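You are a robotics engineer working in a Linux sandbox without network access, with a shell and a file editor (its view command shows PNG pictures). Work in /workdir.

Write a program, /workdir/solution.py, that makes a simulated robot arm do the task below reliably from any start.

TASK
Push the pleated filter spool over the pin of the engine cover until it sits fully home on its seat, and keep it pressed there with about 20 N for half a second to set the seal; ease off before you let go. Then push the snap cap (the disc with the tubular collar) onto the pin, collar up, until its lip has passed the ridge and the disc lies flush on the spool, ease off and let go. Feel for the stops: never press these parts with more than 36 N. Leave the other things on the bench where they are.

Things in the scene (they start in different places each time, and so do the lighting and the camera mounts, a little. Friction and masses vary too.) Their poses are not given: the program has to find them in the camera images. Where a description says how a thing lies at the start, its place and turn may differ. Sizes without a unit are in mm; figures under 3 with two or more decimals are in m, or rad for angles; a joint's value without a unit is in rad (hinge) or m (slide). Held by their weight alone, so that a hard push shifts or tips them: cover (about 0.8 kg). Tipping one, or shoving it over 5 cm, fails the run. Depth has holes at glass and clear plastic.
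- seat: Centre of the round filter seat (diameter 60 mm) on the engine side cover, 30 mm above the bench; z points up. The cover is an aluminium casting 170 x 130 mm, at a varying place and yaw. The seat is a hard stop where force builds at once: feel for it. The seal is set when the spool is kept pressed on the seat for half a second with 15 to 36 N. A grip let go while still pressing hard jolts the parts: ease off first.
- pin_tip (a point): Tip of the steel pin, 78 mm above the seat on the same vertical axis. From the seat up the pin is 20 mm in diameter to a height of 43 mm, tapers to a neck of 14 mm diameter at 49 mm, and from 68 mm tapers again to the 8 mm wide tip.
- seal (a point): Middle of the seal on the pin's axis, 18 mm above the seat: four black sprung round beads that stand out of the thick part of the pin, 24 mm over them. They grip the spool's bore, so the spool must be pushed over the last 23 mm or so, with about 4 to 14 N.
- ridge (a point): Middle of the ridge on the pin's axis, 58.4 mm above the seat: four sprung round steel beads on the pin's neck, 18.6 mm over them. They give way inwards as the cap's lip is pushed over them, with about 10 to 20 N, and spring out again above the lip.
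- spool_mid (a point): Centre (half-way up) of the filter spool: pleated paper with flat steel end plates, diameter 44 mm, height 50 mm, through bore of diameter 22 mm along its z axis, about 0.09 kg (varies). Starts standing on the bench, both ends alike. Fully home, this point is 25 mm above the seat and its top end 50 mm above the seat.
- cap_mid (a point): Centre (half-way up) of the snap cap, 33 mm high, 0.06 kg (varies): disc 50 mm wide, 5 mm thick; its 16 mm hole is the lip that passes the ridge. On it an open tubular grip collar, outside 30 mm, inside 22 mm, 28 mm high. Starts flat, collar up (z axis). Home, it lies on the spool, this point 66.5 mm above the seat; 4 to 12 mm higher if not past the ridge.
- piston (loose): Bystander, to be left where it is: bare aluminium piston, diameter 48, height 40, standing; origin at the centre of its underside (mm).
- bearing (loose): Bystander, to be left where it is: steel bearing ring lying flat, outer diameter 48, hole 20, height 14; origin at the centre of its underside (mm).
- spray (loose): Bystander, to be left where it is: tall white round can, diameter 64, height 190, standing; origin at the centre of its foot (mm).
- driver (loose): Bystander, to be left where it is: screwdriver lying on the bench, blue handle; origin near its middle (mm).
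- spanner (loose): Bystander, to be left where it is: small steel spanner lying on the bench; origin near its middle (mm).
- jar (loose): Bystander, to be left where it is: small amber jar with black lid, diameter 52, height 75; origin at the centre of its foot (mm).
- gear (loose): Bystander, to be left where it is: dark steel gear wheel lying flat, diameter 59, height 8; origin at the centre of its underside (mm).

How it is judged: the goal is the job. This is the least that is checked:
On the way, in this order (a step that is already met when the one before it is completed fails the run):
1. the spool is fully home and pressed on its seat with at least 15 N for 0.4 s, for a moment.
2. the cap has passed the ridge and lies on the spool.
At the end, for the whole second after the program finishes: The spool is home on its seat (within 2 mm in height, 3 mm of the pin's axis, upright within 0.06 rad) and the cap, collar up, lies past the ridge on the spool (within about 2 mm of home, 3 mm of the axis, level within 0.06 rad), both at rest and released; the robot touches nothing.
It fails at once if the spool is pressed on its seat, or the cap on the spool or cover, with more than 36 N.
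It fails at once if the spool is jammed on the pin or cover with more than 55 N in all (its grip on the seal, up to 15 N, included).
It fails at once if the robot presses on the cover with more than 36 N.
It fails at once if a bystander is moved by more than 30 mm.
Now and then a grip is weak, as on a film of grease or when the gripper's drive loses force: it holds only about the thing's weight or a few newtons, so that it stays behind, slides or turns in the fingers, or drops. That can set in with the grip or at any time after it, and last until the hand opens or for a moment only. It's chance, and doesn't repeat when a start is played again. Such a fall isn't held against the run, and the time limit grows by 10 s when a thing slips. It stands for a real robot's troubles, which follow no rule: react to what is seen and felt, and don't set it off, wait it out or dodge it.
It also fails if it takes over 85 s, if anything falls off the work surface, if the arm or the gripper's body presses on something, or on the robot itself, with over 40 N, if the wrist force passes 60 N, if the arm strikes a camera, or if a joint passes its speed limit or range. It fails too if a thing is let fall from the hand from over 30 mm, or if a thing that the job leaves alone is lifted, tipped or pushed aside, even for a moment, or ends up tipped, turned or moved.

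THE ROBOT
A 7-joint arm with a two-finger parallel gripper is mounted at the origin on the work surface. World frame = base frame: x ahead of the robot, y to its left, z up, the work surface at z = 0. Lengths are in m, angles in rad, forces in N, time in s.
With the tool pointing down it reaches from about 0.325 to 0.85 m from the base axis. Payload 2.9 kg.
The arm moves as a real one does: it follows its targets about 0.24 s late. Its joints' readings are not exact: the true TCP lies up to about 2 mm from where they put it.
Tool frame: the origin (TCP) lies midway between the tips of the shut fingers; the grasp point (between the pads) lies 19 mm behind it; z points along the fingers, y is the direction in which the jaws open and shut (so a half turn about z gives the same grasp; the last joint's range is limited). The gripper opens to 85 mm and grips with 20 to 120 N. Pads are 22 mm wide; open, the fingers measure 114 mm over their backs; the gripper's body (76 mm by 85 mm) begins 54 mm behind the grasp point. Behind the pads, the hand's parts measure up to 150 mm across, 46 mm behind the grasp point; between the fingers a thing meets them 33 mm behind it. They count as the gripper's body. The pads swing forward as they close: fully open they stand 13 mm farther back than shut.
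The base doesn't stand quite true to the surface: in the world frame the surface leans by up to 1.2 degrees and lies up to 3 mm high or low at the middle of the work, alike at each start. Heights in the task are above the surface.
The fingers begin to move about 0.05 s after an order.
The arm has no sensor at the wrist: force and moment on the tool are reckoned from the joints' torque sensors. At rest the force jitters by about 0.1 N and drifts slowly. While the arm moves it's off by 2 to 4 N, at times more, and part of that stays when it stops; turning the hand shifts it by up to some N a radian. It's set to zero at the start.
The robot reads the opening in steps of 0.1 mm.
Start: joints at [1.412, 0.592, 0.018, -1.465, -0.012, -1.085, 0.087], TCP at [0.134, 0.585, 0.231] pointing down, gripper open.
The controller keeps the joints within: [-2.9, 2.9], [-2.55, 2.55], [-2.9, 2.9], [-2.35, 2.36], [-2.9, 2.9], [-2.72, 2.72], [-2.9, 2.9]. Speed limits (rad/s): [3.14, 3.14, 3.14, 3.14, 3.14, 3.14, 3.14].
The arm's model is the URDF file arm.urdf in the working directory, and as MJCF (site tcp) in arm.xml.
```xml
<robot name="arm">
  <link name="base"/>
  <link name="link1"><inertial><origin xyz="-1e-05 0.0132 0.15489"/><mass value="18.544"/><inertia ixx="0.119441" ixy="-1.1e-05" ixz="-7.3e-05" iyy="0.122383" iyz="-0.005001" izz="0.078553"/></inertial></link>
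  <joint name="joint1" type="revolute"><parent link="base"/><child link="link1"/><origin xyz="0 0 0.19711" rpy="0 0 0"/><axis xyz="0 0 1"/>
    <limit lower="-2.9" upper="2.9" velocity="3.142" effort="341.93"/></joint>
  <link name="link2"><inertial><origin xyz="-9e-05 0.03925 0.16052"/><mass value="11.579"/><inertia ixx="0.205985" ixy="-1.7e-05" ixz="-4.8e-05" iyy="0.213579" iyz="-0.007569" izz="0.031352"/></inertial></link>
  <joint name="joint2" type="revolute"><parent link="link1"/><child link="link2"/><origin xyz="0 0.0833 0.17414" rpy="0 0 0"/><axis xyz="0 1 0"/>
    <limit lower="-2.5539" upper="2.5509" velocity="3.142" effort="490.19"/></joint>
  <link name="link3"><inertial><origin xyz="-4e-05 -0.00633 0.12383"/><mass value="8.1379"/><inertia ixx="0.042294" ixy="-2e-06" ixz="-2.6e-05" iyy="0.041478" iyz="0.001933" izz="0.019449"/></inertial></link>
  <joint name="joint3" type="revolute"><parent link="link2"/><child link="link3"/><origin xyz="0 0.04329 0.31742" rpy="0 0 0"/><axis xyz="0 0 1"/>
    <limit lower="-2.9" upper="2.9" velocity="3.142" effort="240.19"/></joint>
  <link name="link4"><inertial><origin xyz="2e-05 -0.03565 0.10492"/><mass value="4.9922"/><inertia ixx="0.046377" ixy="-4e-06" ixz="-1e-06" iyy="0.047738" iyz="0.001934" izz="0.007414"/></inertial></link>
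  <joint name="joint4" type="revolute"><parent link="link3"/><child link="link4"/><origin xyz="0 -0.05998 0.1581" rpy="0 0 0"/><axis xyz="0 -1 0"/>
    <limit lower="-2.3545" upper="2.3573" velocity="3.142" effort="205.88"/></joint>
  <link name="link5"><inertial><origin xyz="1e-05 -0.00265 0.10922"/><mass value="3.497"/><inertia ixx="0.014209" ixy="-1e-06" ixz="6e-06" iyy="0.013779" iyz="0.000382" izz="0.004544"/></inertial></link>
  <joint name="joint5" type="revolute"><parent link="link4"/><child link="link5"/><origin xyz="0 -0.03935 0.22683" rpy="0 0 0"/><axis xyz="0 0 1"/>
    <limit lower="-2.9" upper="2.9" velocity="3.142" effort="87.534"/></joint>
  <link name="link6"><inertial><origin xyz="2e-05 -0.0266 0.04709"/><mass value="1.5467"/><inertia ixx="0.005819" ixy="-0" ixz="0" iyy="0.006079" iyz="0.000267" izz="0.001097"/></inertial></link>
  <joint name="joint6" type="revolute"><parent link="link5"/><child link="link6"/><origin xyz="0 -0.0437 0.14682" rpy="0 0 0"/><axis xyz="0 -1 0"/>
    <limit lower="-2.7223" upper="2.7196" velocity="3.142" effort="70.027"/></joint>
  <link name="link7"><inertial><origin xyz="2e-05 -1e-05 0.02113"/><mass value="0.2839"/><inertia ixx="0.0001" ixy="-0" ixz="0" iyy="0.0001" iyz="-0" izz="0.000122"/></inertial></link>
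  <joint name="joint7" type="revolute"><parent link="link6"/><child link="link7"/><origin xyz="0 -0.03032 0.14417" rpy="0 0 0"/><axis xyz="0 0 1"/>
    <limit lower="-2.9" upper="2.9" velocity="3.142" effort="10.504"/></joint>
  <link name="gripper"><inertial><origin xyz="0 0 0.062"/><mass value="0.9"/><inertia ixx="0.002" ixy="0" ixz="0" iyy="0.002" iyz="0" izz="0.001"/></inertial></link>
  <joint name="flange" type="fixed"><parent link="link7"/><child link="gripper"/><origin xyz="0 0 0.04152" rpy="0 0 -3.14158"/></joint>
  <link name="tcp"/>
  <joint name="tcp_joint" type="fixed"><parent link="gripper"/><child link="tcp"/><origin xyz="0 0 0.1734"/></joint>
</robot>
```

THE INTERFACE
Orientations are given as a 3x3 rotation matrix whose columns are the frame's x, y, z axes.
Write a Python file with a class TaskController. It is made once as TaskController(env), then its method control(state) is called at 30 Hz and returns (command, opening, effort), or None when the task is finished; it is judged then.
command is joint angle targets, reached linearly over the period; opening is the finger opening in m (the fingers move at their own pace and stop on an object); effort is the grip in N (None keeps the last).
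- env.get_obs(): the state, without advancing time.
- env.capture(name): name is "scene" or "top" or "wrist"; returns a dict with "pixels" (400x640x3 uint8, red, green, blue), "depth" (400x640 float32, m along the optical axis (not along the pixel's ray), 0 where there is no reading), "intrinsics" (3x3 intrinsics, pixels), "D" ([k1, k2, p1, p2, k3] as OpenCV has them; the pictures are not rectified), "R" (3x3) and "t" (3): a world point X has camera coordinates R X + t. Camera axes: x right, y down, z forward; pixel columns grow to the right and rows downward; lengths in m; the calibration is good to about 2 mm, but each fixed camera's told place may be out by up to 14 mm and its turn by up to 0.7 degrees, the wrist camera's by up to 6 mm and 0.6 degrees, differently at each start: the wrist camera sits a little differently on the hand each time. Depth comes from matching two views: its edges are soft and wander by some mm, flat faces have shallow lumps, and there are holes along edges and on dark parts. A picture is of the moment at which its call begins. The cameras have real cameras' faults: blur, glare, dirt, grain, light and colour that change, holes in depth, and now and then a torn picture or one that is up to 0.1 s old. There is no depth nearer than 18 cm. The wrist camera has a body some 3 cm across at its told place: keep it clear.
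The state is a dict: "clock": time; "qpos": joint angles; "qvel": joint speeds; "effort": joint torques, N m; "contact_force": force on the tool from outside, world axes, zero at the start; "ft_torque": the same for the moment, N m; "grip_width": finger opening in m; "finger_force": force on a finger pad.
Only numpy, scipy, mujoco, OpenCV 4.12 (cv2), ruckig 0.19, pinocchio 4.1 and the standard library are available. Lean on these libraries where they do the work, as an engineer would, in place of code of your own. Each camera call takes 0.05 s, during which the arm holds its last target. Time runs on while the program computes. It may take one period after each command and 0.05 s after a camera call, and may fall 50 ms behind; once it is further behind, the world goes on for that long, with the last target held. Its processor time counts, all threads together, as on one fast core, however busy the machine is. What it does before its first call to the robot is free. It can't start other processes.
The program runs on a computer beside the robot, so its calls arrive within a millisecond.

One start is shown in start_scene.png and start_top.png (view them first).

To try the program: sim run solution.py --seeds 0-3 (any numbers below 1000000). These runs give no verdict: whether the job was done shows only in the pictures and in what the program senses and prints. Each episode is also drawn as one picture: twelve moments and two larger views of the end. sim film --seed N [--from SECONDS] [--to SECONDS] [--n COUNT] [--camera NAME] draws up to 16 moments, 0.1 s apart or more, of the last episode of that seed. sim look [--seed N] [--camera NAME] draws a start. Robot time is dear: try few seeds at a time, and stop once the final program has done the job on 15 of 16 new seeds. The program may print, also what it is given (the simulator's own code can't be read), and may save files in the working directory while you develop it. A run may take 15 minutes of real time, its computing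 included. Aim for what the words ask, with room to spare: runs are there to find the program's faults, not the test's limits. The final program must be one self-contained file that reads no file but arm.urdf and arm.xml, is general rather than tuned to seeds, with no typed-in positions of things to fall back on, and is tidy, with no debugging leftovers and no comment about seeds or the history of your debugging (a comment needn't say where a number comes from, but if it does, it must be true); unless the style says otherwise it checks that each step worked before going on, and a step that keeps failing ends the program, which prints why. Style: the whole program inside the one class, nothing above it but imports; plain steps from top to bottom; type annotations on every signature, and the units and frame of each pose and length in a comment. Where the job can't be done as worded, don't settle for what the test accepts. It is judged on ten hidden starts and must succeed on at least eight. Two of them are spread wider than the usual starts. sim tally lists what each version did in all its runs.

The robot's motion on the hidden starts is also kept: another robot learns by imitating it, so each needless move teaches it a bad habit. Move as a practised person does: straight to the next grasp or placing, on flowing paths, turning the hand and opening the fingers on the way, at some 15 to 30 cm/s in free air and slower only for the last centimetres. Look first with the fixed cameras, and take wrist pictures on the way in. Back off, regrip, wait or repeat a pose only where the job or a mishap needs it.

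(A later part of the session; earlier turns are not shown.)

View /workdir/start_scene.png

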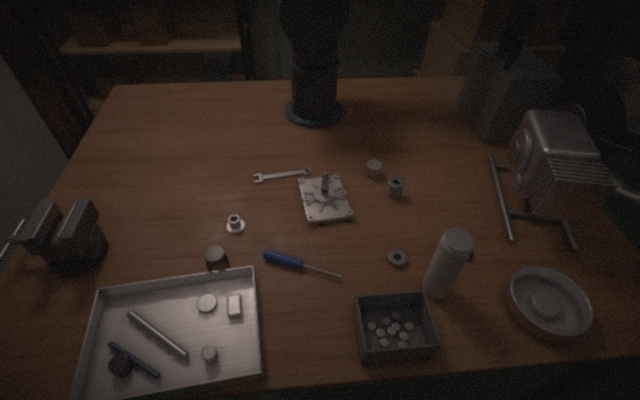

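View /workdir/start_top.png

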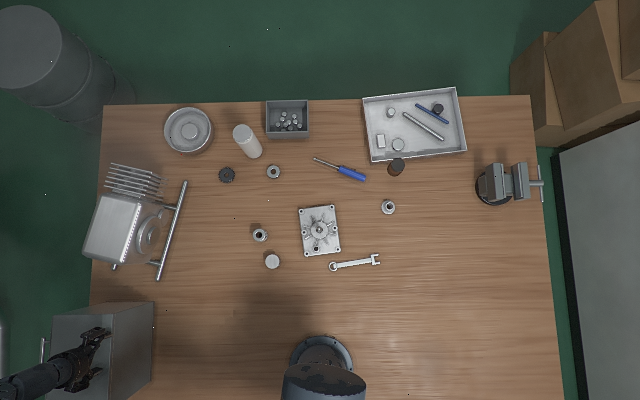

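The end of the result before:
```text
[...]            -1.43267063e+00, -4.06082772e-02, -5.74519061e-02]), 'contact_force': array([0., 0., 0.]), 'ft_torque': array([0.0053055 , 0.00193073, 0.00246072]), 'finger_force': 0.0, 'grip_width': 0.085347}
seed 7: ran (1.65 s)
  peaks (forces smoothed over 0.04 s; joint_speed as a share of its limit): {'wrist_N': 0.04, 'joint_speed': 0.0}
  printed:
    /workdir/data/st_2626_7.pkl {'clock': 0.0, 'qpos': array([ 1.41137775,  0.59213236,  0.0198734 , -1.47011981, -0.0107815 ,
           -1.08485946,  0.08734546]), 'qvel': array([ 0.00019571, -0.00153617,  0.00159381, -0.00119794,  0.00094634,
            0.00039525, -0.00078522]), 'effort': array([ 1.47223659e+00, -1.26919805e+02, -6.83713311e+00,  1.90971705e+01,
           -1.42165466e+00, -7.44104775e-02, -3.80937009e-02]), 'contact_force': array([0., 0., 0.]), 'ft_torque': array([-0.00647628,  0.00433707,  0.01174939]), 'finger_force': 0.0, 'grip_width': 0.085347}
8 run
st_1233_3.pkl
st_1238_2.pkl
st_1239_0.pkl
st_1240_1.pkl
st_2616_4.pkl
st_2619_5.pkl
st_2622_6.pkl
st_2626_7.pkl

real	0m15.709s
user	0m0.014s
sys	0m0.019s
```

```bash
cd /workdir/data; mv st_1233_3.pkl s0.pkl; mv st_1238_2.pkl s1.pkl; mv st_1240_1.pkl s2.pkl; mv st_1239_0.pkl s3.pkl; for i in 4 5 6 7; do mv st_*_$i.pkl s$i.pkl; done; cd ..
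cat > a.py <<'E'
import pickle,numpy as np,cv2,mujoco
np.set_printoptions(precision=4,suppress=True)
m=mujoco.MjModel.from_xml_path('arm.xml');dd=mujoco.MjData(m)
for i in range(4):
    d=pickle.load(open(f'data/s{i}.pkl','rb'))
    dd.qpos[:]=d['s']['qpos'];mujoco.mj_kinematics(m,dd);Rt=dd.site_xmat[0].reshape(3,3);p=dd.site_xpos[0]
    if i==0: print(p,Rt)
    for n in ['top','scene','wrist']:
        c=d[n][0]
        C=-c['R'].T@c['t']
        print(i,n,C,c['R'][2],c['intrinsics'][[0,1,0,1],[0,1,2,2]],c['D'])
        if n=='wrist': print(Rt.T@(C-p),'\n',Rt.T@c['R'].T)
def cloud(c):
    u,v=np.meshgrid(np.arange(640),np.arange(400))
    r=cv2.undistortPoints(np.stack([u,v],-1).reshape(-1,1,2).astype(np.float32),c['intrinsics'],np.array(c['D'])).reshape(400,640,2)
    z=c['depth'];P=np.dstack([r*z[...,None],z]);return (P-c['t'])@c['R']
rows=[]
for i in range(3):
    d=pickle.load(open(f'data/s{i}.pkl','rb'));row=[]
    for n,(x,y) in [('top',(200,120)),('scene',(200,140))]:
        c=d[n][0];P=cloud(c)
        h=cv2.applyColorMap(np.clip((P[...,2]+.02)/.12*255,0,255).astype(np.uint8),cv2.COLORMAP_TURBO);h[c['depth']==0]=0
        for im in (c['pixels'][...,::-1],h): row.append(cv2.resize(im[y:y+170,x:x+240],None,fx=2,fy=2,interpolation=cv2.INTER_NEAREST))
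    rows.append(np.hstack(row))
cv2.imwrite('m.png',np.vstack(rows))
E
python a.py
```

View /workdir/m.png

```text
[0.1329 0.5823 0.2292] [[ 0.2233  0.9747 -0.0023]
 [ 0.9747 -0.2233 -0.0051]
 [-0.0055 -0.0011 -1.    ]]
0 top [ 0.3866 -0.0337  1.2189] [ 0.1583  0.0062 -0.9874] [344.3056 344.3056 319.5    199.5   ] [-0.  0.  0.  0.  0.]
0 scene [ 1.1482 -0.1125  0.7947] [-0.6448  0.1088 -0.7566] [358.1667 358.     320.3333 199.8333] [-0.028   0.0185  0.      0.      0.    ]
0 wrist [0.1467 0.6596 0.3721] [-0.07   -0.3009 -0.9511] [268.5133 268.5133 319.5    199.5   ] [0. 0. 0. 0. 0.]
[ 0.0776 -0.004  -0.1433] 
 [[ 0.0004 -0.9528 -0.3037]
 [ 1.      0.0004  0.    ]
 [ 0.0001 -0.3037  0.9528]]
1 top [ 0.359  -0.0203  1.2333] [ 0.1677  0.0152 -0.9857] [344.3056 344.3056 319.5    199.5   ] [-0.  0.  0.  0.  0.]
1 scene [ 1.1552 -0.1311  0.7485] [-0.6576  0.1404 -0.7402] [358.1667 358.     320.3333 199.8333] [-0.028   0.0185  0.      0.      0.    ]
1 wrist [0.1467 0.6596 0.3721] [-0.07   -0.3009 -0.9511] [268.5133 268.5133 319.5    199.5   ] [0. 0. 0. 0. 0.]
[ 0.0776 -0.004  -0.1433] 
 [[ 0.0004 -0.9528 -0.3037]
 [ 1.      0.0004  0.    ]
 [ 0.0001 -0.3037  0.9528]]
2 top [ 0.3772 -0.0073  1.2479] [ 0.1664 -0.0135 -0.986 ] [344.3056 344.3056 319.5    199.5   ] [-0.  0.  0.  0.  0.]
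2 scene [ 1.1653 -0.0997  0.7729] [-0.651   0.0866 -0.7541] [358.1667 358.     320.3333 199.8333] [-0.028   0.0185  0.      0.      0.    ]
2 wrist [0.1467 0.6596 0.3721] [-0.07   -0.3009 -0.9511] [268.5133 268.5133 319.5    199.5   ] [0. 0. 0. 0. 0.]
[ 0.0776 -0.004  -0.1433] 
 [[ 0.0003 -0.9528 -0.3037]
 [ 1.      0.0004  0.    ]
 [ 0.0001 -0.3037  0.9528]]
3 top [ 0.3893 -0.0236  1.2472] [ 0.1329  0.015  -0.991 ] [344.3056 344.3056 319.5    199.5   ] [-0.  0.  0.  0.  0.]
3 scene [ 1.1671 -0.1133  0.7746] [-0.6475  0.0959 -0.756 ] [358.1667 358.     320.3333 199.8333] [-0.028   0.0185  0.      0.      0.    ]
3 wrist [0.1467 0.6596 0.3721] [-0.07   -0.3009 -0.9511] [268.5133 268.5133 319.5    199.5   ] [0. 0. 0. 0. 0.]
[ 0.0776 -0.004  -0.1433] 
 [[ 0.0004 -0.9528 -0.3037]
 [ 1.      0.0004  0.    ]
 [ 0.0001 -0.3037  0.9528]]
```

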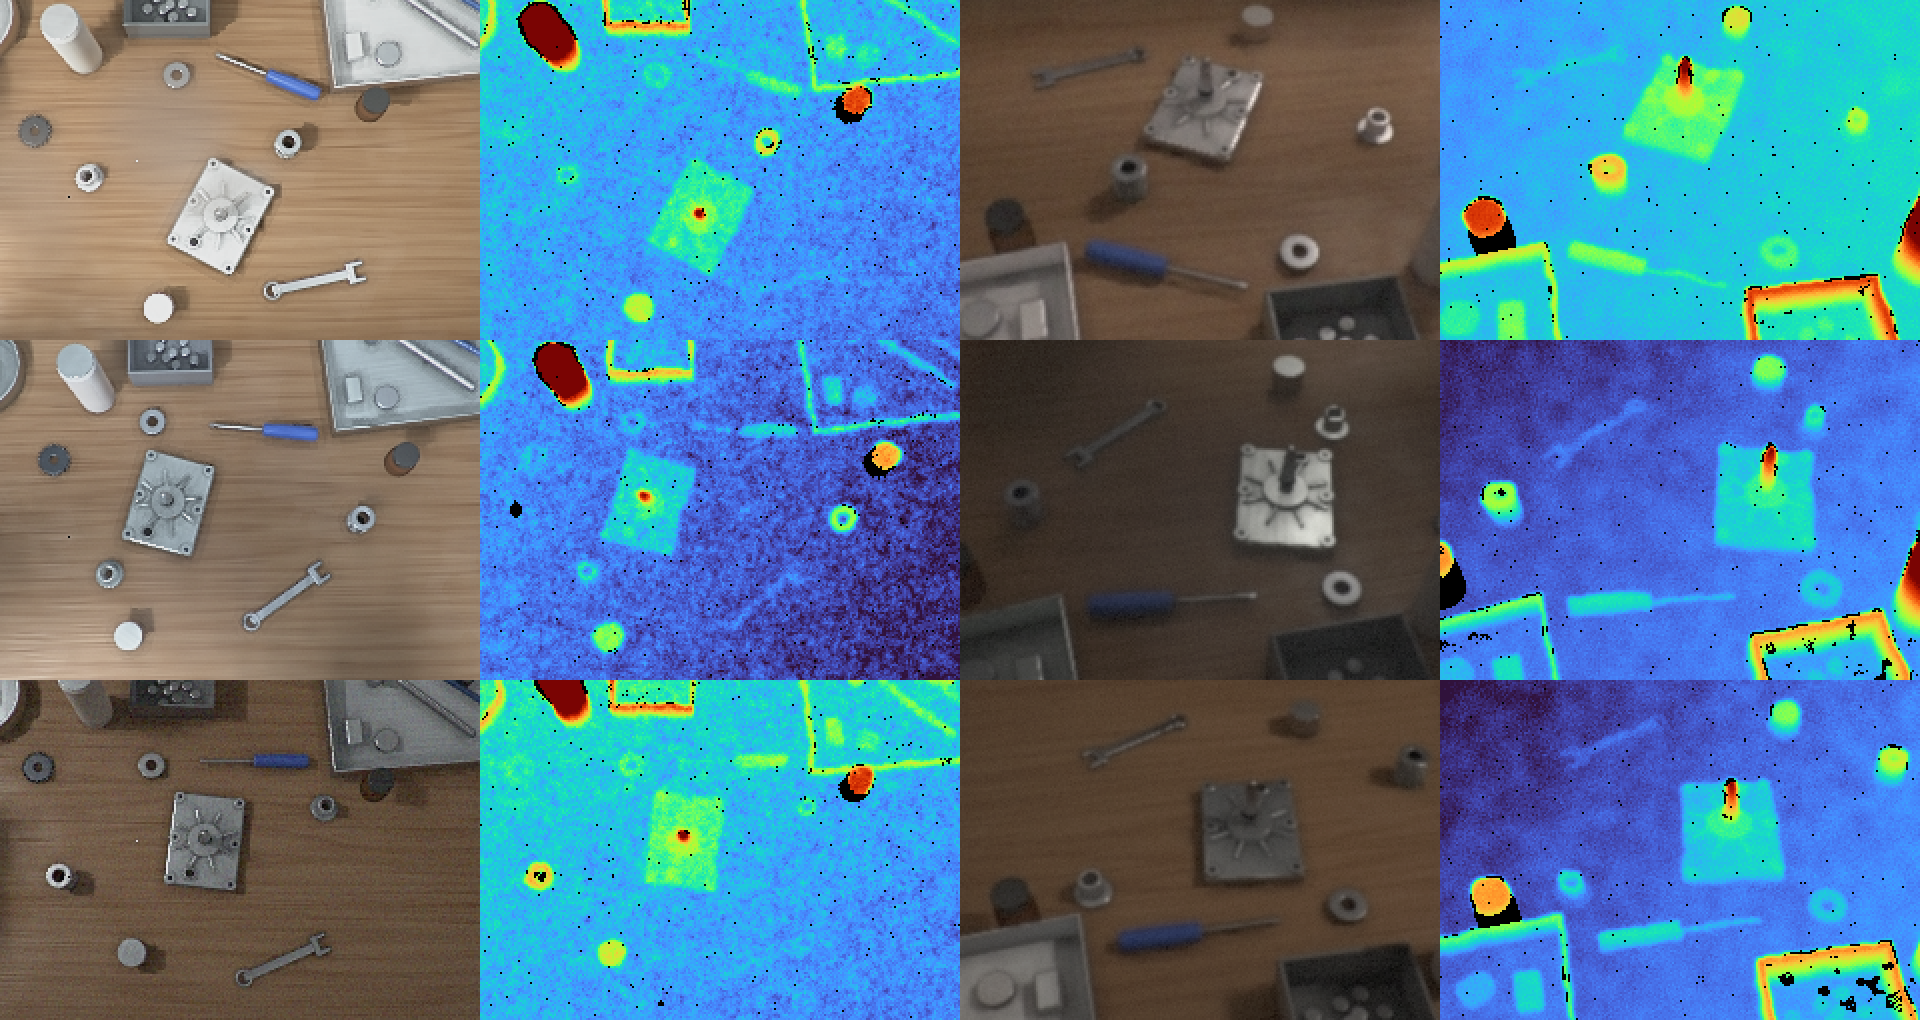

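```bash
cd /workdir; cat > lib.py <<'E'
import pickle,numpy as np,cv2,mujoco
from scipy import ndimage as ni
np.set_printoptions(precision=4,suppress=True,linewidth=170)
def cloud(c):
    u,v=np.meshgrid(np.arange(640),np.arange(400))
    r=cv2.undistortPoints(np.stack([u,v],-1).reshape(-1,1,2).astype(np.float32),c['intrinsics'],np.array(c['D'])).reshape(400,640,2)
    z=c['depth'];P=np.dstack([r*z[...,None],z]);return (P-c['t'])@c['R']
def plane(P,ok):
    Q=P[ok&(abs(P[...,2])<.04)&(P[...,0]>.25)&(P[...,0]<.8)&(abs(P[...,1])<.4)]
    A=np.c_[Q[:,0]-.55,Q[:,1],np.ones(len(Q))];w=np.array([0,0,np.median(Q[:,2])])
    for t in (.015,.008,.005,.004,.004):
        k=abs(Q[:,2]-A@w)<t;w=np.linalg.lstsq(A[k],Q[k,2],rcond=None)[0]
    return w
E
cat > a.py <<'E'
from lib import *
rows=[]
for i in range(8):
    d=pickle.load(open(f'data/s{i}.pkl','rb'))
    for n in ['top','scene']:
        c=dict(d[n][0]);D=np.array([x['depth'] for x in d[n]])
        if i==0: print('temporal',np.median(abs(D[0]-D[1])[D[0]>0]))
        P=cloud(c);ok=c['depth']>0;w=plane(P,ok)
        H=P[...,2]-(w[0]*(P[...,0]-.55)+w[1]*P[...,1]+w[2]);H[~ok]=0
        print(i,n,np.degrees(w[:2]),w[2], 'box',np.percentile(H[ok&(np.hypot(P[...,0]-.15,P[...,1]-.58)<.15)&(H<.23)],[50,80]))
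        Hs=cv2.GaussianBlur(H,(0,0),1)
        m=(Hs>.008)&(P[...,0]>.25)&(P[...,0]<.85)&(abs(P[...,1])<.42)
        L,k=ni.label(m)
        for j in range(1,k+1):
            Q=P[L==j];h=H[L==j]
            if len(h)<25 or len(h)>4000: continue
            t=np.percentile(h,90);top=h>t*.7
            if t>.013 and i<4: print('   ',len(h),Q[top,:2].mean(0),'h90 %.0f max %.0f'%(t*1e3,h.max()*1e3),Q[top,:2].std(0)*1e3)
        if i in(0,5):
            G=np.zeros((500,700));u=((.7-P[...,1])/.002).astype(int);v=((.95-P[...,0])/.002).astype(int);k=ok&(u>=0)&(u<700)&(v>=0)&(v<500)
            np.maximum.at(G,(v[k],u[k]),H[k]);G=cv2.dilate(G,np.ones((2,2)))
            rows.append(cv2.applyColorMap(np.clip(G/.25*255,0,255).astype(np.uint8),cv2.COLORMAP_TURBO))
cv2.imwrite('m.png',np.vstack([np.hstack(rows[:2]),np.hstack(rows[2:])]))
E
python a.py
```

View /workdir/m.png

```text
temporal 0.004446268
0 top [0.7371 0.6007] 0.005128449903601443 box [0.016  0.1573]
    494 [0.8138 0.0974] h90 58 max 69 [ 8.8506 46.5566]
    774 [0.7643 0.2451] h90 190 max 198 [17.2486 16.5781]
    717 [ 0.6691 -0.26  ] h90 75 max 82 [12.0989 11.8023]
    83 [ 0.8329 -0.3926] h90 23 max 27 [12.0274 15.7421]
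    194 [0.8014 0.3937] h90 39 max 45 [25.0824 14.1913]
    161 [ 0.7796 -0.2373] h90 26 max 34 [10.8107  9.0738]
    131 [ 0.7657 -0.2931] h90 20 max 22 [10.2298 10.2915]
    97 [0.7318 0.0805] h90 17 max 18 [11.9897 13.7114]
    207 [ 0.7124 -0.1274] h90 25 max 33 [10.0116 23.7586]
    181 [ 0.6048 -0.108 ] h90 48 max 55 [12.76  10.911]
    1806 [0.4777 0.0072] h90 28 max 102 [38.5896 34.5283]
    98 [0.5546 0.2395] h90 20 max 23 [ 9.1728 10.7677]
    234 [0.3265 0.1123] h90 43 max 47 [11.3849 11.6295]
temporal 0.0024569035
0 scene [0.5585 0.9881] 0.011599229825959586 box [0.084  0.1799]
    204 [0.3145 0.1117] h90 40 max 43 [13.8058 10.192 ]
    2138 [0.4665 0.006 ] h90 30 max 102 [30.9769 35.0843]
    157 [0.5352 0.2411] h90 28 max 31 [10.7415  7.853 ]
    372 [ 0.5895 -0.1111] h90 49 max 52 [12.7167 11.3144]
    2000 [0.7678 0.2426] h90 189 max 192 [16.8194 15.6986]
    344 [ 0.66  -0.261] h90 76 max 79 [12.9387 11.5261]
    477 [0.81   0.3839] h90 41 max 46 [26.9572 10.7628]
    215 [0.7228 0.087 ] h90 16 max 19 [11.7614 11.6919]
    1388 [ 0.7138 -0.2847] h90 39 max 47 [37.973  77.2053]
    417 [ 0.7034 -0.1244] h90 25 max 28 [11.351  24.2479]
    43 [ 0.7349 -0.0336] h90 13 max 16 [ 5.3207 11.2777]
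    1377 [0.8068 0.1027] h90 63 max 71 [16.8814 54.1913]
    361 [ 0.7727 -0.2361] h90 25 max 28 [14.4792  7.9549]
    320 [ 0.756  -0.2966] h90 17 max 20 [10.826  11.0047]
    51 [0.8293 0.0933] h90 14 max 15 [4.133  4.5411]
    34 [0.8448 0.1385] h90 14 max 16 [3.1877 3.6093]
    48 [0.838  0.0589] h90 13 max 15 [4.4481 4.1611]
    339 [ 0.8252 -0.384 ] h90 23 max 26 [15.1405 20.6003]
1 top [0.734  1.0585] -0.005902936470011353 box [0.0058 0.147 ]
    747 [0.7615 0.2513] h90 189 max 196 [17.5398 16.5383]
    612 [0.7984 0.1223] h90 56 max 71 [15.264  49.1012]
    173 [ 0.8188 -0.3716] h90 24 max 31 [18.6965 27.9235]
    606 [ 0.7225 -0.2561] h90 33 max 44 [43.1549 85.3315]
    168 [0.8028 0.4026] h90 39 max 46 [25.2046  7.9006]
    33 [0.8401 0.1567] h90 14 max 18 [6.5803 7.564 ]
    146 [ 0.764 -0.215] h90 27 max 36 [13.8508  7.4174]
    130 [ 0.7542 -0.2724] h90 20 max 26 [ 9.1705 11.0344]
    75 [0.711  0.1507] h90 17 max 21 [10.3624 11.9547]
    189 [ 0.6941 -0.0966] h90 24 max 28 [ 5.4652 25.276 ]
    217 [ 0.6297 -0.292 ] h90 76 max 82 [11.9882 12.395 ]
    25 [0.654 0.348] h90 14 max 18 [7.1674 3.5633]
    1671 [0.5585 0.1275] h90 28 max 102 [38.8949 32.6911]
    202 [ 0.526  -0.2172] h90 49 max 53 [12.0721 12.7065]
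    116 [0.4421 0.2363] h90 25 max 28 [9.0253 9.6862]
    27 [ 0.4257 -0.1285] h90 14 max 17 [4.6737 6.9036]
    246 [0.3293 0.1937] h90 43 max 48 [11.673  12.2022]
1 scene [1.124  0.8516] -0.005293996547807096 box [0.0848 0.1795]
    298 [0.3537 0.172 ] h90 42 max 45 [14.3163 12.8132]
    139 [0.4548 0.2154] h90 28 max 31 [11.2112  8.0281]
    2467 [0.5874 0.1077] h90 29 max 104 [37.9586 31.4469]
    364 [ 0.5464 -0.2366] h90 49 max 50 [13.4883 11.0586]
    3440 [0.7936 0.227 ] h90 187 max 192 [16.7028 16.2885]
    322 [ 0.6537 -0.3099] h90 75 max 77 [12.293  12.3067]
    411 [0.8113 0.3846] h90 41 max 45 [24.0697 11.5128]
    246 [0.7335 0.1353] h90 15 max 18 [12.6512 12.9537]
    456 [ 0.7117 -0.1172] h90 24 max 27 [ 5.8225 25.6613]
    1406 [ 0.7257 -0.2906] h90 38 max 45 [31.1901 76.3021]
    374 [ 0.7862 -0.2342] h90 24 max 26 [13.7365  7.9364]
    355 [ 0.7705 -0.2962] h90 17 max 19 [11.274  10.6538]
    53 [0.8327 0.1196] h90 14 max 15 [5.0537 4.2223]
    279 [ 0.8331 -0.3934] h90 23 max 24 [10.5041 15.397 ]
2 top [1.2275 0.6753] 0.009398017238777418 box [0.0121 0.1575]
    737 [0.8107 0.2404] h90 189 max 196 [15.9848 16.4493]
    172 [0.8065 0.3932] h90 40 max 45 [21.84   12.3278]
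    439 [0.8155 0.1047] h90 57 max 67 [ 7.5554 44.7394]
    693 [ 0.6852 -0.268 ] h90 73 max 80 [13.703  10.9975]
    108 [ 0.8307 -0.391 ] h90 26 max 30 [11.3087 15.2699]
    153 [ 0.7882 -0.2319] h90 26 max 35 [12.9718  8.5218]
    113 [ 0.7719 -0.2967] h90 19 max 25 [9.9216 9.8961]
    216 [ 0.7302 -0.1037] h90 26 max 35 [ 5.7167 23.8153]
    87 [0.7161 0.1439] h90 17 max 26 [11.0603 11.0126]
    1680 [0.5758 0.0409] h90 28 max 105 [42.0285 32.3897]
    61 [ 0.6437 -0.1825] h90 20 max 25 [9.0095 8.8195]
    205 [0.5103 0.2899] h90 46 max 53 [11.8468 12.2099]
    207 [0.3803 0.159 ] h90 42 max 48 [10.8033 11.1354]
2 scene [1.0641 1.1336] -0.0056259924094628965 box [0.0838 0.1777]
    272 [0.3708 0.1668] h90 41 max 43 [14.4237 10.9629]
    288 [0.4963 0.2946] h90 47 max 51 [12.1882 10.6253]
    2386 [0.5693 0.0488] h90 30 max 104 [31.271  27.9072]
    31 [0.6718 0.3462] h90 37 max 60 [ 8.1457 13.2576]
    2172 [0.8136 0.2423] h90 188 max 191 [16.5243 16.3552]
    178 [ 0.6318 -0.1707] h90 27 max 30 [9.9733 8.4146]
    338 [ 0.672  -0.2606] h90 75 max 78 [13.7809 11.6315]
    192 [0.7041 0.1478] h90 14 max 18 [12.8866 11.5996]
    382 [0.8133 0.3911] h90 41 max 45 [22.8294  7.7735]
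    1368 [ 0.7157 -0.2797] h90 39 max 46 [33.3133 77.7852]
    423 [ 0.7189 -0.0898] h90 25 max 28 [ 5.3929 27.9587]
    38 [ 0.7128 -0.0055] h90 13 max 16 [ 1.8225 13.8356]
    1337 [0.8063 0.1117] h90 64 max 71 [15.5789 53.245 ]
    343 [ 0.7746 -0.2228] h90 23 max 25 [14.0178  8.325 ]
    270 [ 0.7609 -0.285 ] h90 16 max 18 [10.1717 10.8192]
    49 [0.8227 0.1316] h90 13 max 15 [4.1163 5.0126]
    45 [0.844 0.12 ] h90 13 max 15 [3.744  4.8744]
    385 [ 0.8228 -0.381 ] h90 24 max 27 [16.3367 22.4429]
3 top [0.7886 0.0808] 0.0015686698431985233 box [0.0131 0.1595]
    697 [0.7936 0.2537] h90 191 max 198 [17.896  13.8806]
    204 [0.7946 0.3847] h90 39 max 45 [24.4801 15.5163]
    504 [0.8078 0.0934] h90 57 max 71 [10.7136 51.4068]
    871 [ 0.6751 -0.2967] h90 70 max 80 [12.5795 12.1429]
    91 [ 0.8331 -0.3939] h90 27 max 30 [ 9.5747 14.4442]
    151 [ 0.7807 -0.2418] h90 27 max 33 [13.6915  6.8814]
    119 [0.6733 0.1484] h90 17 max 20 [13.0663 10.9434]
    217 [ 0.6526 -0.1426] h90 25 max 29 [11.1924 24.4755]
    1714 [0.5454 0.0393] h90 29 max 107 [39.5386 32.8157]
    165 [ 0.47   -0.2337] h90 49 max 57 [10.948  10.6468]
    88 [0.4011 0.318 ] h90 24 max 31 [8.1272 8.5867]
    218 [0.3884 0.1184] h90 42 max 49 [11.4964 11.6154]
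    42 [ 0.3696 -0.0359] h90 14 max 17 [ 4.427  13.9779]
3 scene [1.1404 0.2261] -0.0074066056121274305 box [0.0888 0.1813]
    239 [0.3899 0.1246] h90 40 max 43 [14.6646 10.0232]
    152 [0.3983 0.3226] h90 29 max 31 [10.4092  9.0087]
    2309 [0.5524 0.049 ] h90 31 max 105 [29.4486 28.2244]
    281 [ 0.4733 -0.223 ] h90 48 max 52 [12.9216 10.1922]
    2187 [0.8068 0.2614] h90 189 max 192 [16.5978 16.4148]
    191 [0.6753 0.1566] h90 15 max 17 [12.5854 11.9357]
    352 [ 0.678  -0.2845] h90 76 max 78 [12.9963 11.298 ]
    392 [ 0.6569 -0.1328] h90 24 max 27 [10.8929 24.5563]
    453 [0.8101 0.3865] h90 41 max 45 [26.4437 10.6149]
    1320 [ 0.7184 -0.2891] h90 39 max 46 [30.4035 74.1024]
    1413 [0.8095 0.1051] h90 64 max 70 [13.7799 52.599 ]
    363 [ 0.7817 -0.2325] h90 25 max 27 [13.6859  8.6738]
    293 [ 0.7673 -0.2951] h90 16 max 18 [11.3292 10.2034]
    57 [0.8267 0.1191] h90 14 max 15 [4.831  4.5913]
    33 [0.8458 0.1434] h90 14 max 15 [3.0922 4.8246]
    41 [0.8446 0.0627] h90 13 max 14 [3.2325 5.2979]
    286 [ 0.8305 -0.3899] h90 24 max 26 [12.5034 17.9006]
4 top [0.7171 0.5521] -0.007925829653198928 box [0.0083 0.1567]
4 scene [0.6657 0.505 ] 0.009425359636931328 box [0.0839 0.1798]
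5 top [0.8902 0.5609] -0.00511903848240408 box [0.0083 0.156 ]
5 scene [0.6929 0.2117] 0.004602738242310203 box [0.0907 0.1783]
6 top [1.1018 0.0138] 0.0005561801949457887 box [0.0102 0.1558]
6 scene [1.267  0.5855] 0.0006479447223141296 box [0.0884 0.1792]
7 top [1.431  0.4887] -0.004965141757463417 box [0.0072 0.1551]
7 scene [0.6223 0.6506] 0.0001834578813390607 box [0.0808 0.1794]
```

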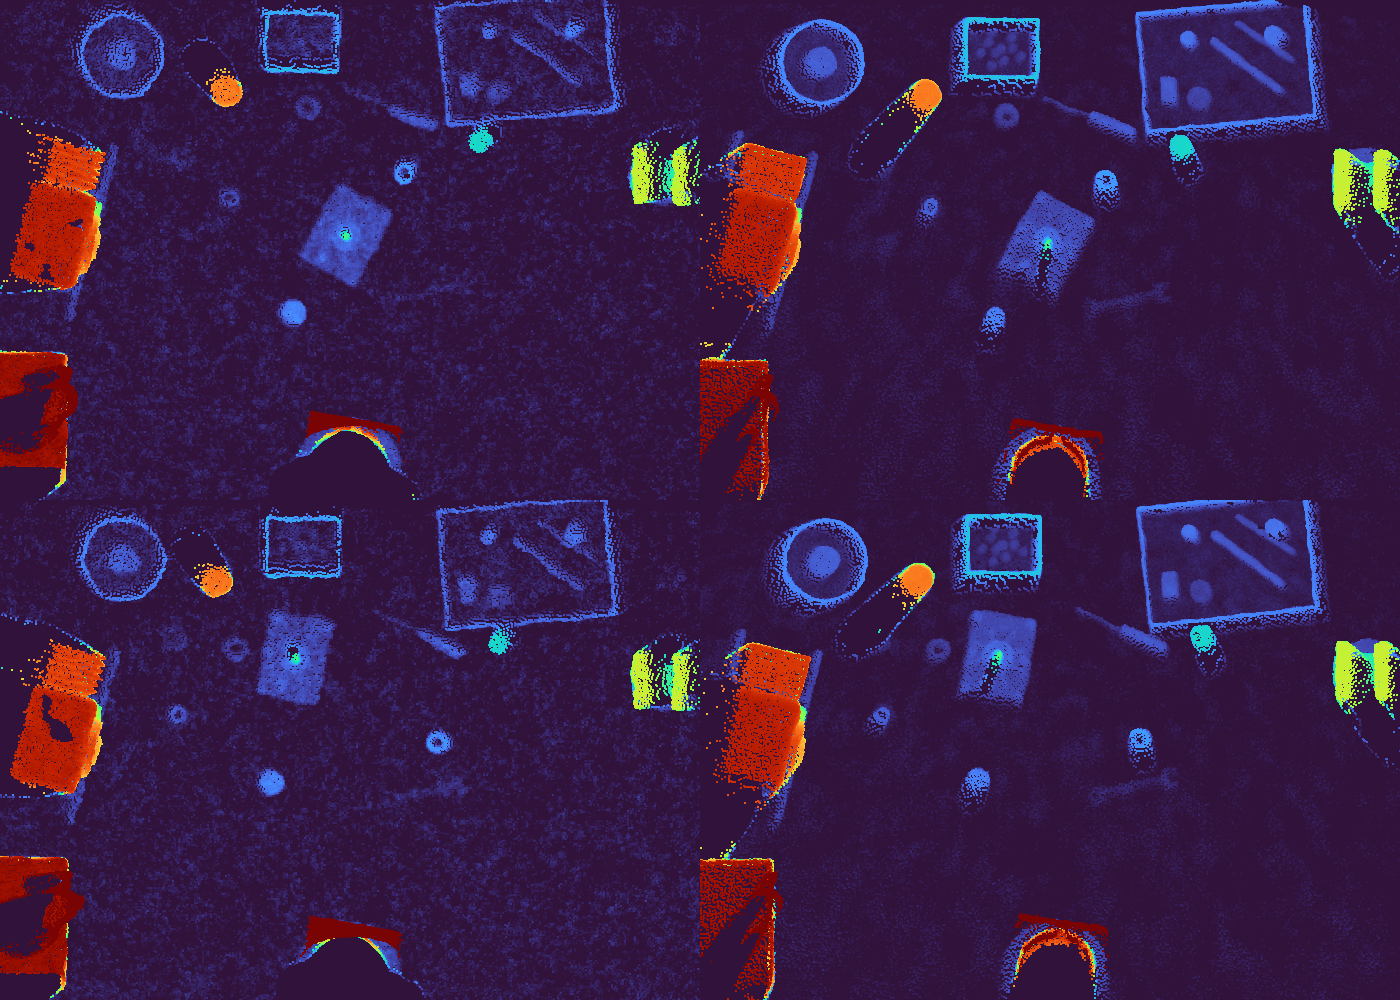

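```bash
cd /workdir; cat > a.py <<'E'
from lib import *
rows=[]
for i in range(8):
    d=pickle.load(open(f'data/s{i}.pkl','rb'))
    c=d['wrist'][0];P=cloud(c);ok=c['depth']>0
    print(i,ok.mean(),np.percentile(P[ok][:,2],[5,25,50,75,95]))
    c=d['top'][0];P=cloud(c);ok=c['depth']>0
    k=ok&(P[...,2]>.21)&(P[...,2]<.26)&(P[...,1]>.4)&(P[...,0]<.3)
    print('  top',np.percentile(P[k],[1,5,50,95,99],axis=0).T.ravel())
    k=ok&(P[...,2]>.12)&(P[...,1]>.3)&(P[...,0]>.3)&(P[...,0]<.7)
    print('  eng',np.percentile(P[k],[1,50,99],axis=0).T.ravel())
    if i<2:
      for n in ('wrist','scene','top'):
        c=d[n][0];P=cloud(c)
        h=cv2.applyColorMap(np.clip((P[...,2]-.1)/.2*255,0,255).astype(np.uint8),cv2.COLORMAP_TURBO);h[c['depth']==0]=0
        rows.append(np.vstack([(255*(c['pixels'][...,::-1]/255)**.6).astype(np.uint8),h]))
cv2.imwrite('m.png',np.hstack(rows[:3]))
E
python a.py
```

View /workdir/m.png

```text
0 0.19251171875 [-0.0004  0.0025  0.0043  0.1054  0.1591]
  top [0.0194 0.025  0.1557 0.2393 0.2432 0.5682 0.5708 0.6203 0.7371 0.7835 0.212  0.218  0.2461 0.252  0.2572]
  eng [0.3795 0.5014 0.6582 0.5009 0.5563 0.6656 0.1272 0.2295 0.2454]
1 0.20401171875 [0.001  0.005  0.0068 0.0994 0.1623]
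  top [-0.0039  0.0018  0.131   0.2139  0.2183  0.5813  0.5834  0.6317  0.7469  0.7968  0.211   0.2157  0.2407  0.2479  0.2556]
  eng [0.3567 0.4767 0.6368 0.5179 0.5748 0.6816 0.1271 0.2254 0.2399]
2 0.20288671875 [-0.003   0.0052  0.0075  0.099   0.1586]
  top [-0.0027  0.0031  0.1296  0.2343  0.2388  0.5685  0.5702  0.628   0.7356  0.7818  0.2125  0.219   0.2468  0.2534  0.2574]
  eng [0.3774 0.4907 0.6596 0.5023 0.557  0.6671 0.1271 0.2329 0.2496]
3 0.18844140625 [0.0003 0.0044 0.0061 0.1075 0.1594]
  top [-0.0306 -0.0219  0.0996  0.2235  0.2289  0.5595  0.5615  0.6226  0.7222  0.7389  0.2115  0.218   0.2367  0.244   0.2552]
  eng [0.3691 0.4872 0.646  0.4952 0.5529 0.6607 0.1252 0.2237 0.2373]
4 0.1949296875 [-0.0041 -0.0019 -0.0002  0.1049  0.1588]
  top [-0.0205 -0.0144  0.0987  0.2211  0.2262  0.5683  0.5713  0.6337  0.7308  0.7445  0.2116  0.2182  0.2326  0.2407  0.2541]
  eng [0.3659 0.4838 0.645  0.5016 0.5593 0.6648 0.126  0.2177 0.2318]
5 0.1766328125 [-0.0007  0.0023  0.0046  0.1084  0.1575]
  top [0.0057 0.0117 0.1439 0.2291 0.2343 0.5652 0.5697 0.627  0.7295 0.7424 0.2114 0.2182 0.2343 0.2427 0.2548]
  eng [0.3713 0.4901 0.6479 0.4988 0.5535 0.6653 0.1262 0.2175 0.2334]
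6 0.1836875 [0.0026 0.0077 0.0093 0.1077 0.1587]
  top [-0.0131 -0.0076  0.1281  0.2149  0.2191  0.5593  0.5612  0.6168  0.7225  0.7383  0.212   0.2183  0.2331  0.2413  0.2545]
  eng [0.3594 0.4792 0.6375 0.4983 0.555  0.6625 0.1266 0.2215 0.2347]
7 0.197734375 [0.0024 0.0057 0.0081 0.104  0.1593]
  top [-0.0319 -0.0253  0.084   0.2119  0.2175  0.5601  0.5631  0.6242  0.7236  0.7379  0.2114  0.2177  0.2293  0.2391  0.2541]
  eng [0.3605 0.4799 0.6419 0.5017 0.5569 0.663  0.1268 0.2199 0.2342]
```

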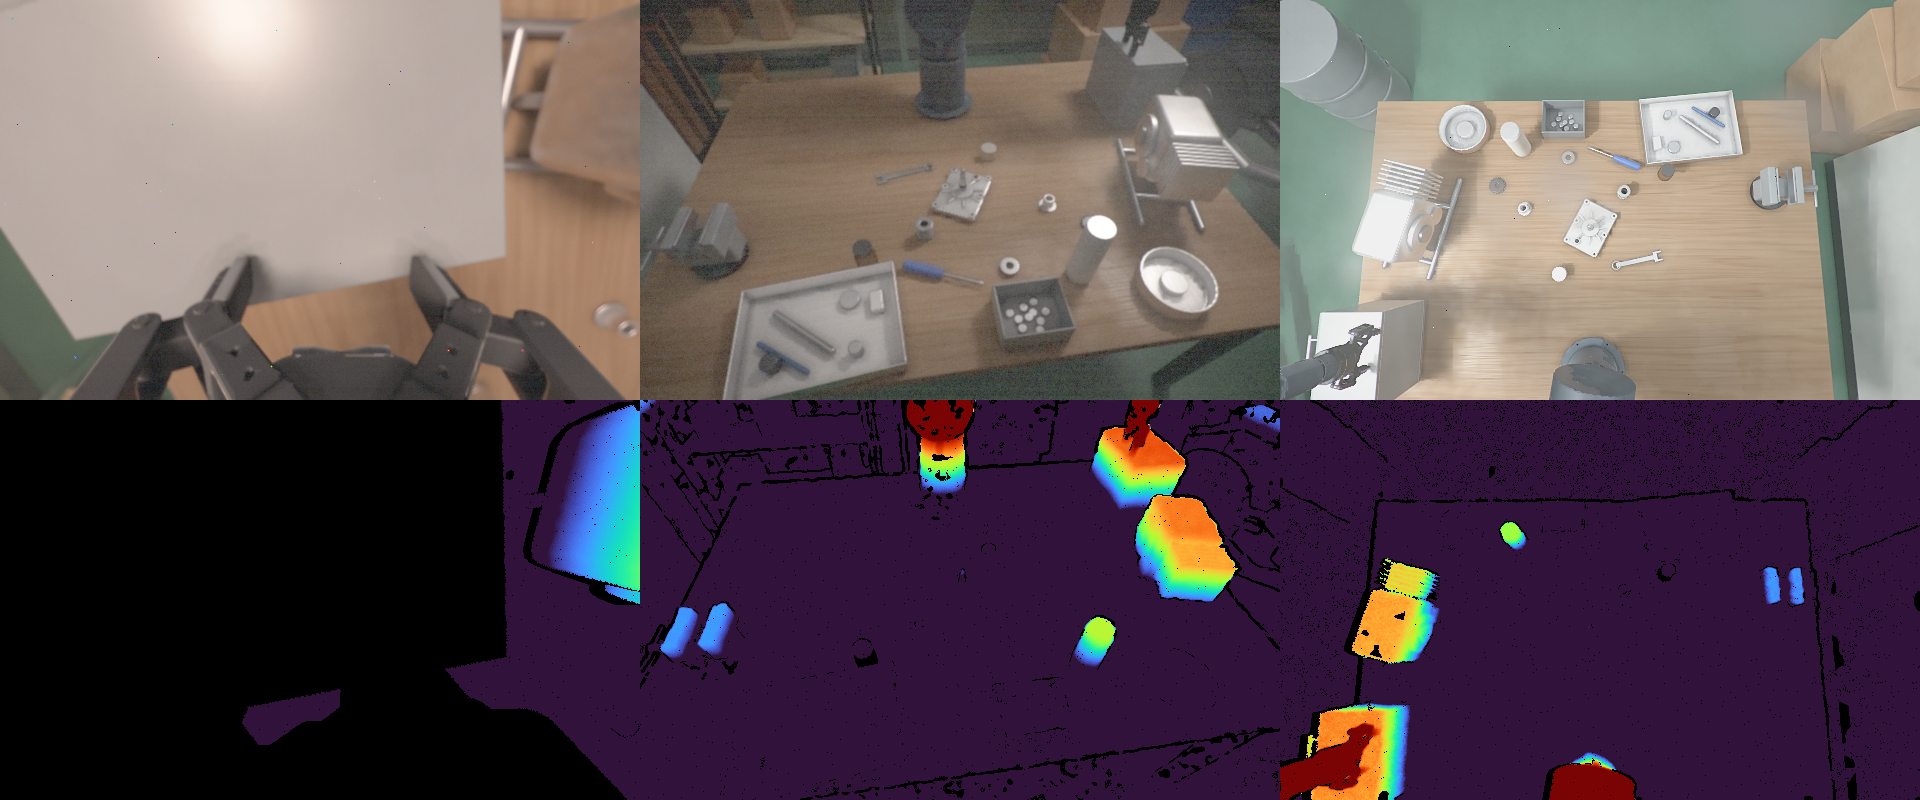

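```bash
cd /workdir; cat > a.py <<'E'
from lib import *
# radial height profiles round known kinds of blob, to choose the coarse features
import glob
rows=[]
for i in range(8):
    d=pickle.load(open(f'data/s{i}.pkl','rb'))
    row=[]
    c=dict(d['top'][0]);D=np.array([x['depth'] for x in d['top']]);c['depth']=D.sum(0)/np.maximum((D>0).sum(0),1)
    P=cloud(c);ok=c['depth']>0;w=plane(P,ok)
    H=P[...,2]-(w[0]*(P[...,0]-.55)+w[1]*P[...,1]+w[2]);H[~ok]=0
    Hs=cv2.GaussianBlur(H,(0,0),1)
    m=(Hs>.008)&(P[...,0]>.25)&(P[...,0]<.85)&(abs(P[...,1])<.42)
    L,k=ni.label(m)
    for j in range(1,k+1):
        Q=P[L==j];h=H[L==j]
        if len(h)<40 or len(h)>330: continue
        t=np.percentile(h,90);top=h>t*.6;cc=Q[top,:2].mean(0)
        if Q[top,:2].std(0).max()>.016 or t<.012: continue
        r=np.linalg.norm(P[...,:2]-cc,axis=2)
        print(i,cc,len(h),'%3.0f'%(t*1e3),[int(1e3*np.median(np.r_[H[ok&(r>=a)&(r<a+.005)],0][:-1])) if (ok&(r>=a)&(r<a+.005)).any() else None for a in np.arange(0,.05,.005)])
        v,u=np.argwhere(L==j).mean(0).astype(int)
        row.append(cv2.resize(np.vstack([c['pixels'][v-14:v+14,u-14:u+14,::-1],cv2.applyColorMap(np.clip(H[v-14:v+14,u-14:u+14]/.06*255,0,255).astype(np.uint8),cv2.COLORMAP_TURBO)]),None,fx=4,fy=4,interpolation=0))
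    rows.append(np.hstack(row+[row[0]*0]*(8-len(row))))
cv2.imwrite('m.png',np.hstack([np.vstack(rows[:4]),np.vstack(rows[4:])]))
E
python a.py
```

View /workdir/m.png

```text
0 [ 0.8295 -0.3969] 87  20 [15, 10, 9, 6, 2, 2, 2, 2, 3, 3]
0 [ 0.782  -0.2362] 161  25 [24, 23, 23, 19, 11, 5, 4, 4, 3, 4]
0 [ 0.7671 -0.2971] 129  17 [15, 15, 15, 13, 8, 5, 3, 2, 3, 4]
0 [0.7342 0.0848] 93  14 [2, 4, 11, 13, 7, 3, 0, 0, 0, 1]
0 [ 0.6038 -0.1077] 190  47 [15, 14, 42, 44, 21, 0, 0, 0, 0, 0]
0 [0.555  0.2415] 104  20 [4, 10, 17, 12, 5, 1, 0, 0, 0, 0]
0 [0.3259 0.1121] 234  41 [40, 39, 39, 38, 29, 6, 0, 0, 0, 0]
1 [ 0.7651 -0.2153] 141  26 [26, 25, 22, 17, 11, 3, 3, 3, 3, 3]
1 [ 0.7544 -0.2736] 121  18 [16, 15, 16, 14, 8, 4, 3, 3, 3, 4]
1 [0.7145 0.1523] 86  15 [4, 6, 11, 10, 6, 2, 0, 0, 0, 0]
1 [ 0.6302 -0.2923] 228  75 [75, 75, 73, 72, 67, 3, 1, 1, 0, 0]
1 [ 0.5267 -0.2176] 202  48 [8, 19, 41, 46, 25, 3, 1, 0, 0, 0]
1 [0.442  0.2365] 98  22 [7, 14, 20, 11, 3, 1, 0, 0, 0, 0]
1 [0.3301 0.1935] 250  42 [40, 41, 40, 40, 33, 8, 0, 0, 0, 0]
2 [ 0.8301 -0.3956] 104  23 [22, 18, 12, 7, 5, 5, 4, 4, 3, 4]
2 [ 0.7863 -0.2321] 158  26 [25, 25, 22, 19, 12, 6, 4, 4, 4, 4]
2 [ 0.7745 -0.2961] 125  19 [17, 16, 16, 14, 8, 4, 3, 3, 4, 5]
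2 [0.7209 0.1415] 88  15 [0, 5, 12, 12, 8, 1, 0, 0, 0, 0]
2 [ 0.648  -0.1827] 74  20 [4, 14, 17, 7, 3, 0, 0, 0, 0, 0]
2 [0.5104 0.2891] 199  48 [20, 31, 45, 45, 18, 1, 0, 0, 0, 0]
2 [0.3803 0.1594] 198  41 [38, 39, 39, 37, 24, 2, 0, 0, 0, 0]
3 [ 0.8335 -0.3953] 93  24 [19, 17, 13, 7, 6, 5, 5, 4, 3, 4]
3 [ 0.7794 -0.2425] 158  26 [26, 25, 23, 16, 10, 4, 5, 4, 5, 6]
3 [ 0.7651 -0.3047] 140  18 [16, 16, 16, 14, 10, 6, 4, 4, 5, 4]
3 [0.6748 0.1476] 98  15 [2, 5, 11, 12, 9, 2, 0, -1, -1, 0]
3 [ 0.4716 -0.2346] 182  47 [6, 26, 44, 43, 18, 2, 0, 0, 0, 0]
3 [0.3997 0.3184] 87  22 [4, 13, 19, 9, 2, 0, 0, 0, 0, 0]
3 [0.3875 0.1189] 218  41 [40, 38, 39, 38, 31, 9, 0, 0, 0, 0]
4 [ 0.7643 -0.2331] 136  25 [22, 23, 21, 19, 7, 2, 3, 1, 2, 4]
4 [ 0.7526 -0.2969] 135  18 [15, 16, 17, 14, 10, 4, 3, 3, 2, 3]
4 [0.7329 0.1215] 101  15 [5, 6, 12, 13, 7, 1, 0, 0, 0, 0]
4 [ 0.5606 -0.2497] 204  46 [13, 11, 35, 46, 25, 2, 0, 0, 0, 0]
4 [0.5508 0.3075] 86  23 [2, 12, 20, 11, 3, 0, 0, 0, 0, 0]
4 [0.395  0.1555] 208  41 [39, 39, 40, 38, 23, 6, 1, 0, 0, 0]
5 [ 0.7705 -0.2343] 163  25 [25, 24, 22, 19, 12, 6, 3, 4, 4, 5]
5 [ 0.7594 -0.2984] 152  17 [14, 15, 15, 15, 10, 5, 3, 4, 4, 4]
5 [0.6528 0.2282] 124  16 [3, 3, 12, 14, 10, 2, 1, 0, 0, 0]
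5 [0.5212 0.3463] 108  23 [3, 13, 22, 12, 5, 1, 0, 0, 0, 0]
5 [ 0.4648 -0.1745] 196  46 [7, 17, 41, 44, 23, 2, 0, 0, 0, 0]
5 [0.3856 0.1572] 221  41 [40, 40, 39, 38, 29, 6, 0, 0, 0, 0]
6 [ 0.7768 -0.239 ] 177  24 [22, 22, 21, 19, 12, 6, 4, 4, 4, 4]
6 [ 0.7641 -0.2996] 140  18 [19, 17, 16, 15, 8, 5, 4, 3, 3, 4]
6 [0.6281 0.2235] 197  47 [11, 28, 44, 43, 21, 1, 0, 0, 0, 0]
6 [0.5786 0.2891] 98  15 [0, 7, 11, 12, 9, 2, 0, -1, 0, 0]
6 [ 0.4472 -0.2207] 98  21 [0, 7, 19, 12, 5, 1, 0, -1, 0, 0]
6 [0.4035 0.1159] 226  41 [41, 40, 40, 39, 30, 8, 0, 0, 0, 0]
7 [ 0.7768 -0.234 ] 160  25 [25, 24, 22, 21, 9, 5, 4, 4, 5, 6]
7 [ 0.7665 -0.2966] 178  18 [17, 17, 15, 16, 13, 7, 4, 4, 4, 6]
7 [0.6982 0.1042] 96  15 [3, 7, 12, 12, 8, 2, 0, 0, 0, 0]
7 [0.4843 0.3691] 96  24 [9, 15, 20, 9, 4, 1, 0, 0, 0, 0]
7 [ 0.4422 -0.3133] 204  47 [21, 27, 42, 43, 13, 0, 0, 0, 0, 0]
7 [0.3304 0.1407] 222  42 [41, 40, 40, 39, 29, 7, 1, 0, 0, 0]
/workdir/a.py:17: RuntimeWarning: Mean of empty slice.
  t=np.percentile(h,90);top=h>t*.6;cc=Q[top,:2].mean(0)
numpy/_core/_methods.py:136: RuntimeWarning: invalid value encountered in divide
  ret = um.true_divide(
numpy/_core/_methods.py:222: RuntimeWarning: Degrees of freedom <= 0 for slice
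  ret = _var(a, axis=axis, dtype=dtype, out=out, ddof=ddof,
numpy/_core/_methods.py:180: RuntimeWarning: invalid value encountered in divide
  arrmean = um.true_divide(arrmean, div, out=arrmean,
numpy/_core/_methods.py:211: RuntimeWarning: invalid value encountered in divide
  ret = um.true_divide(
```

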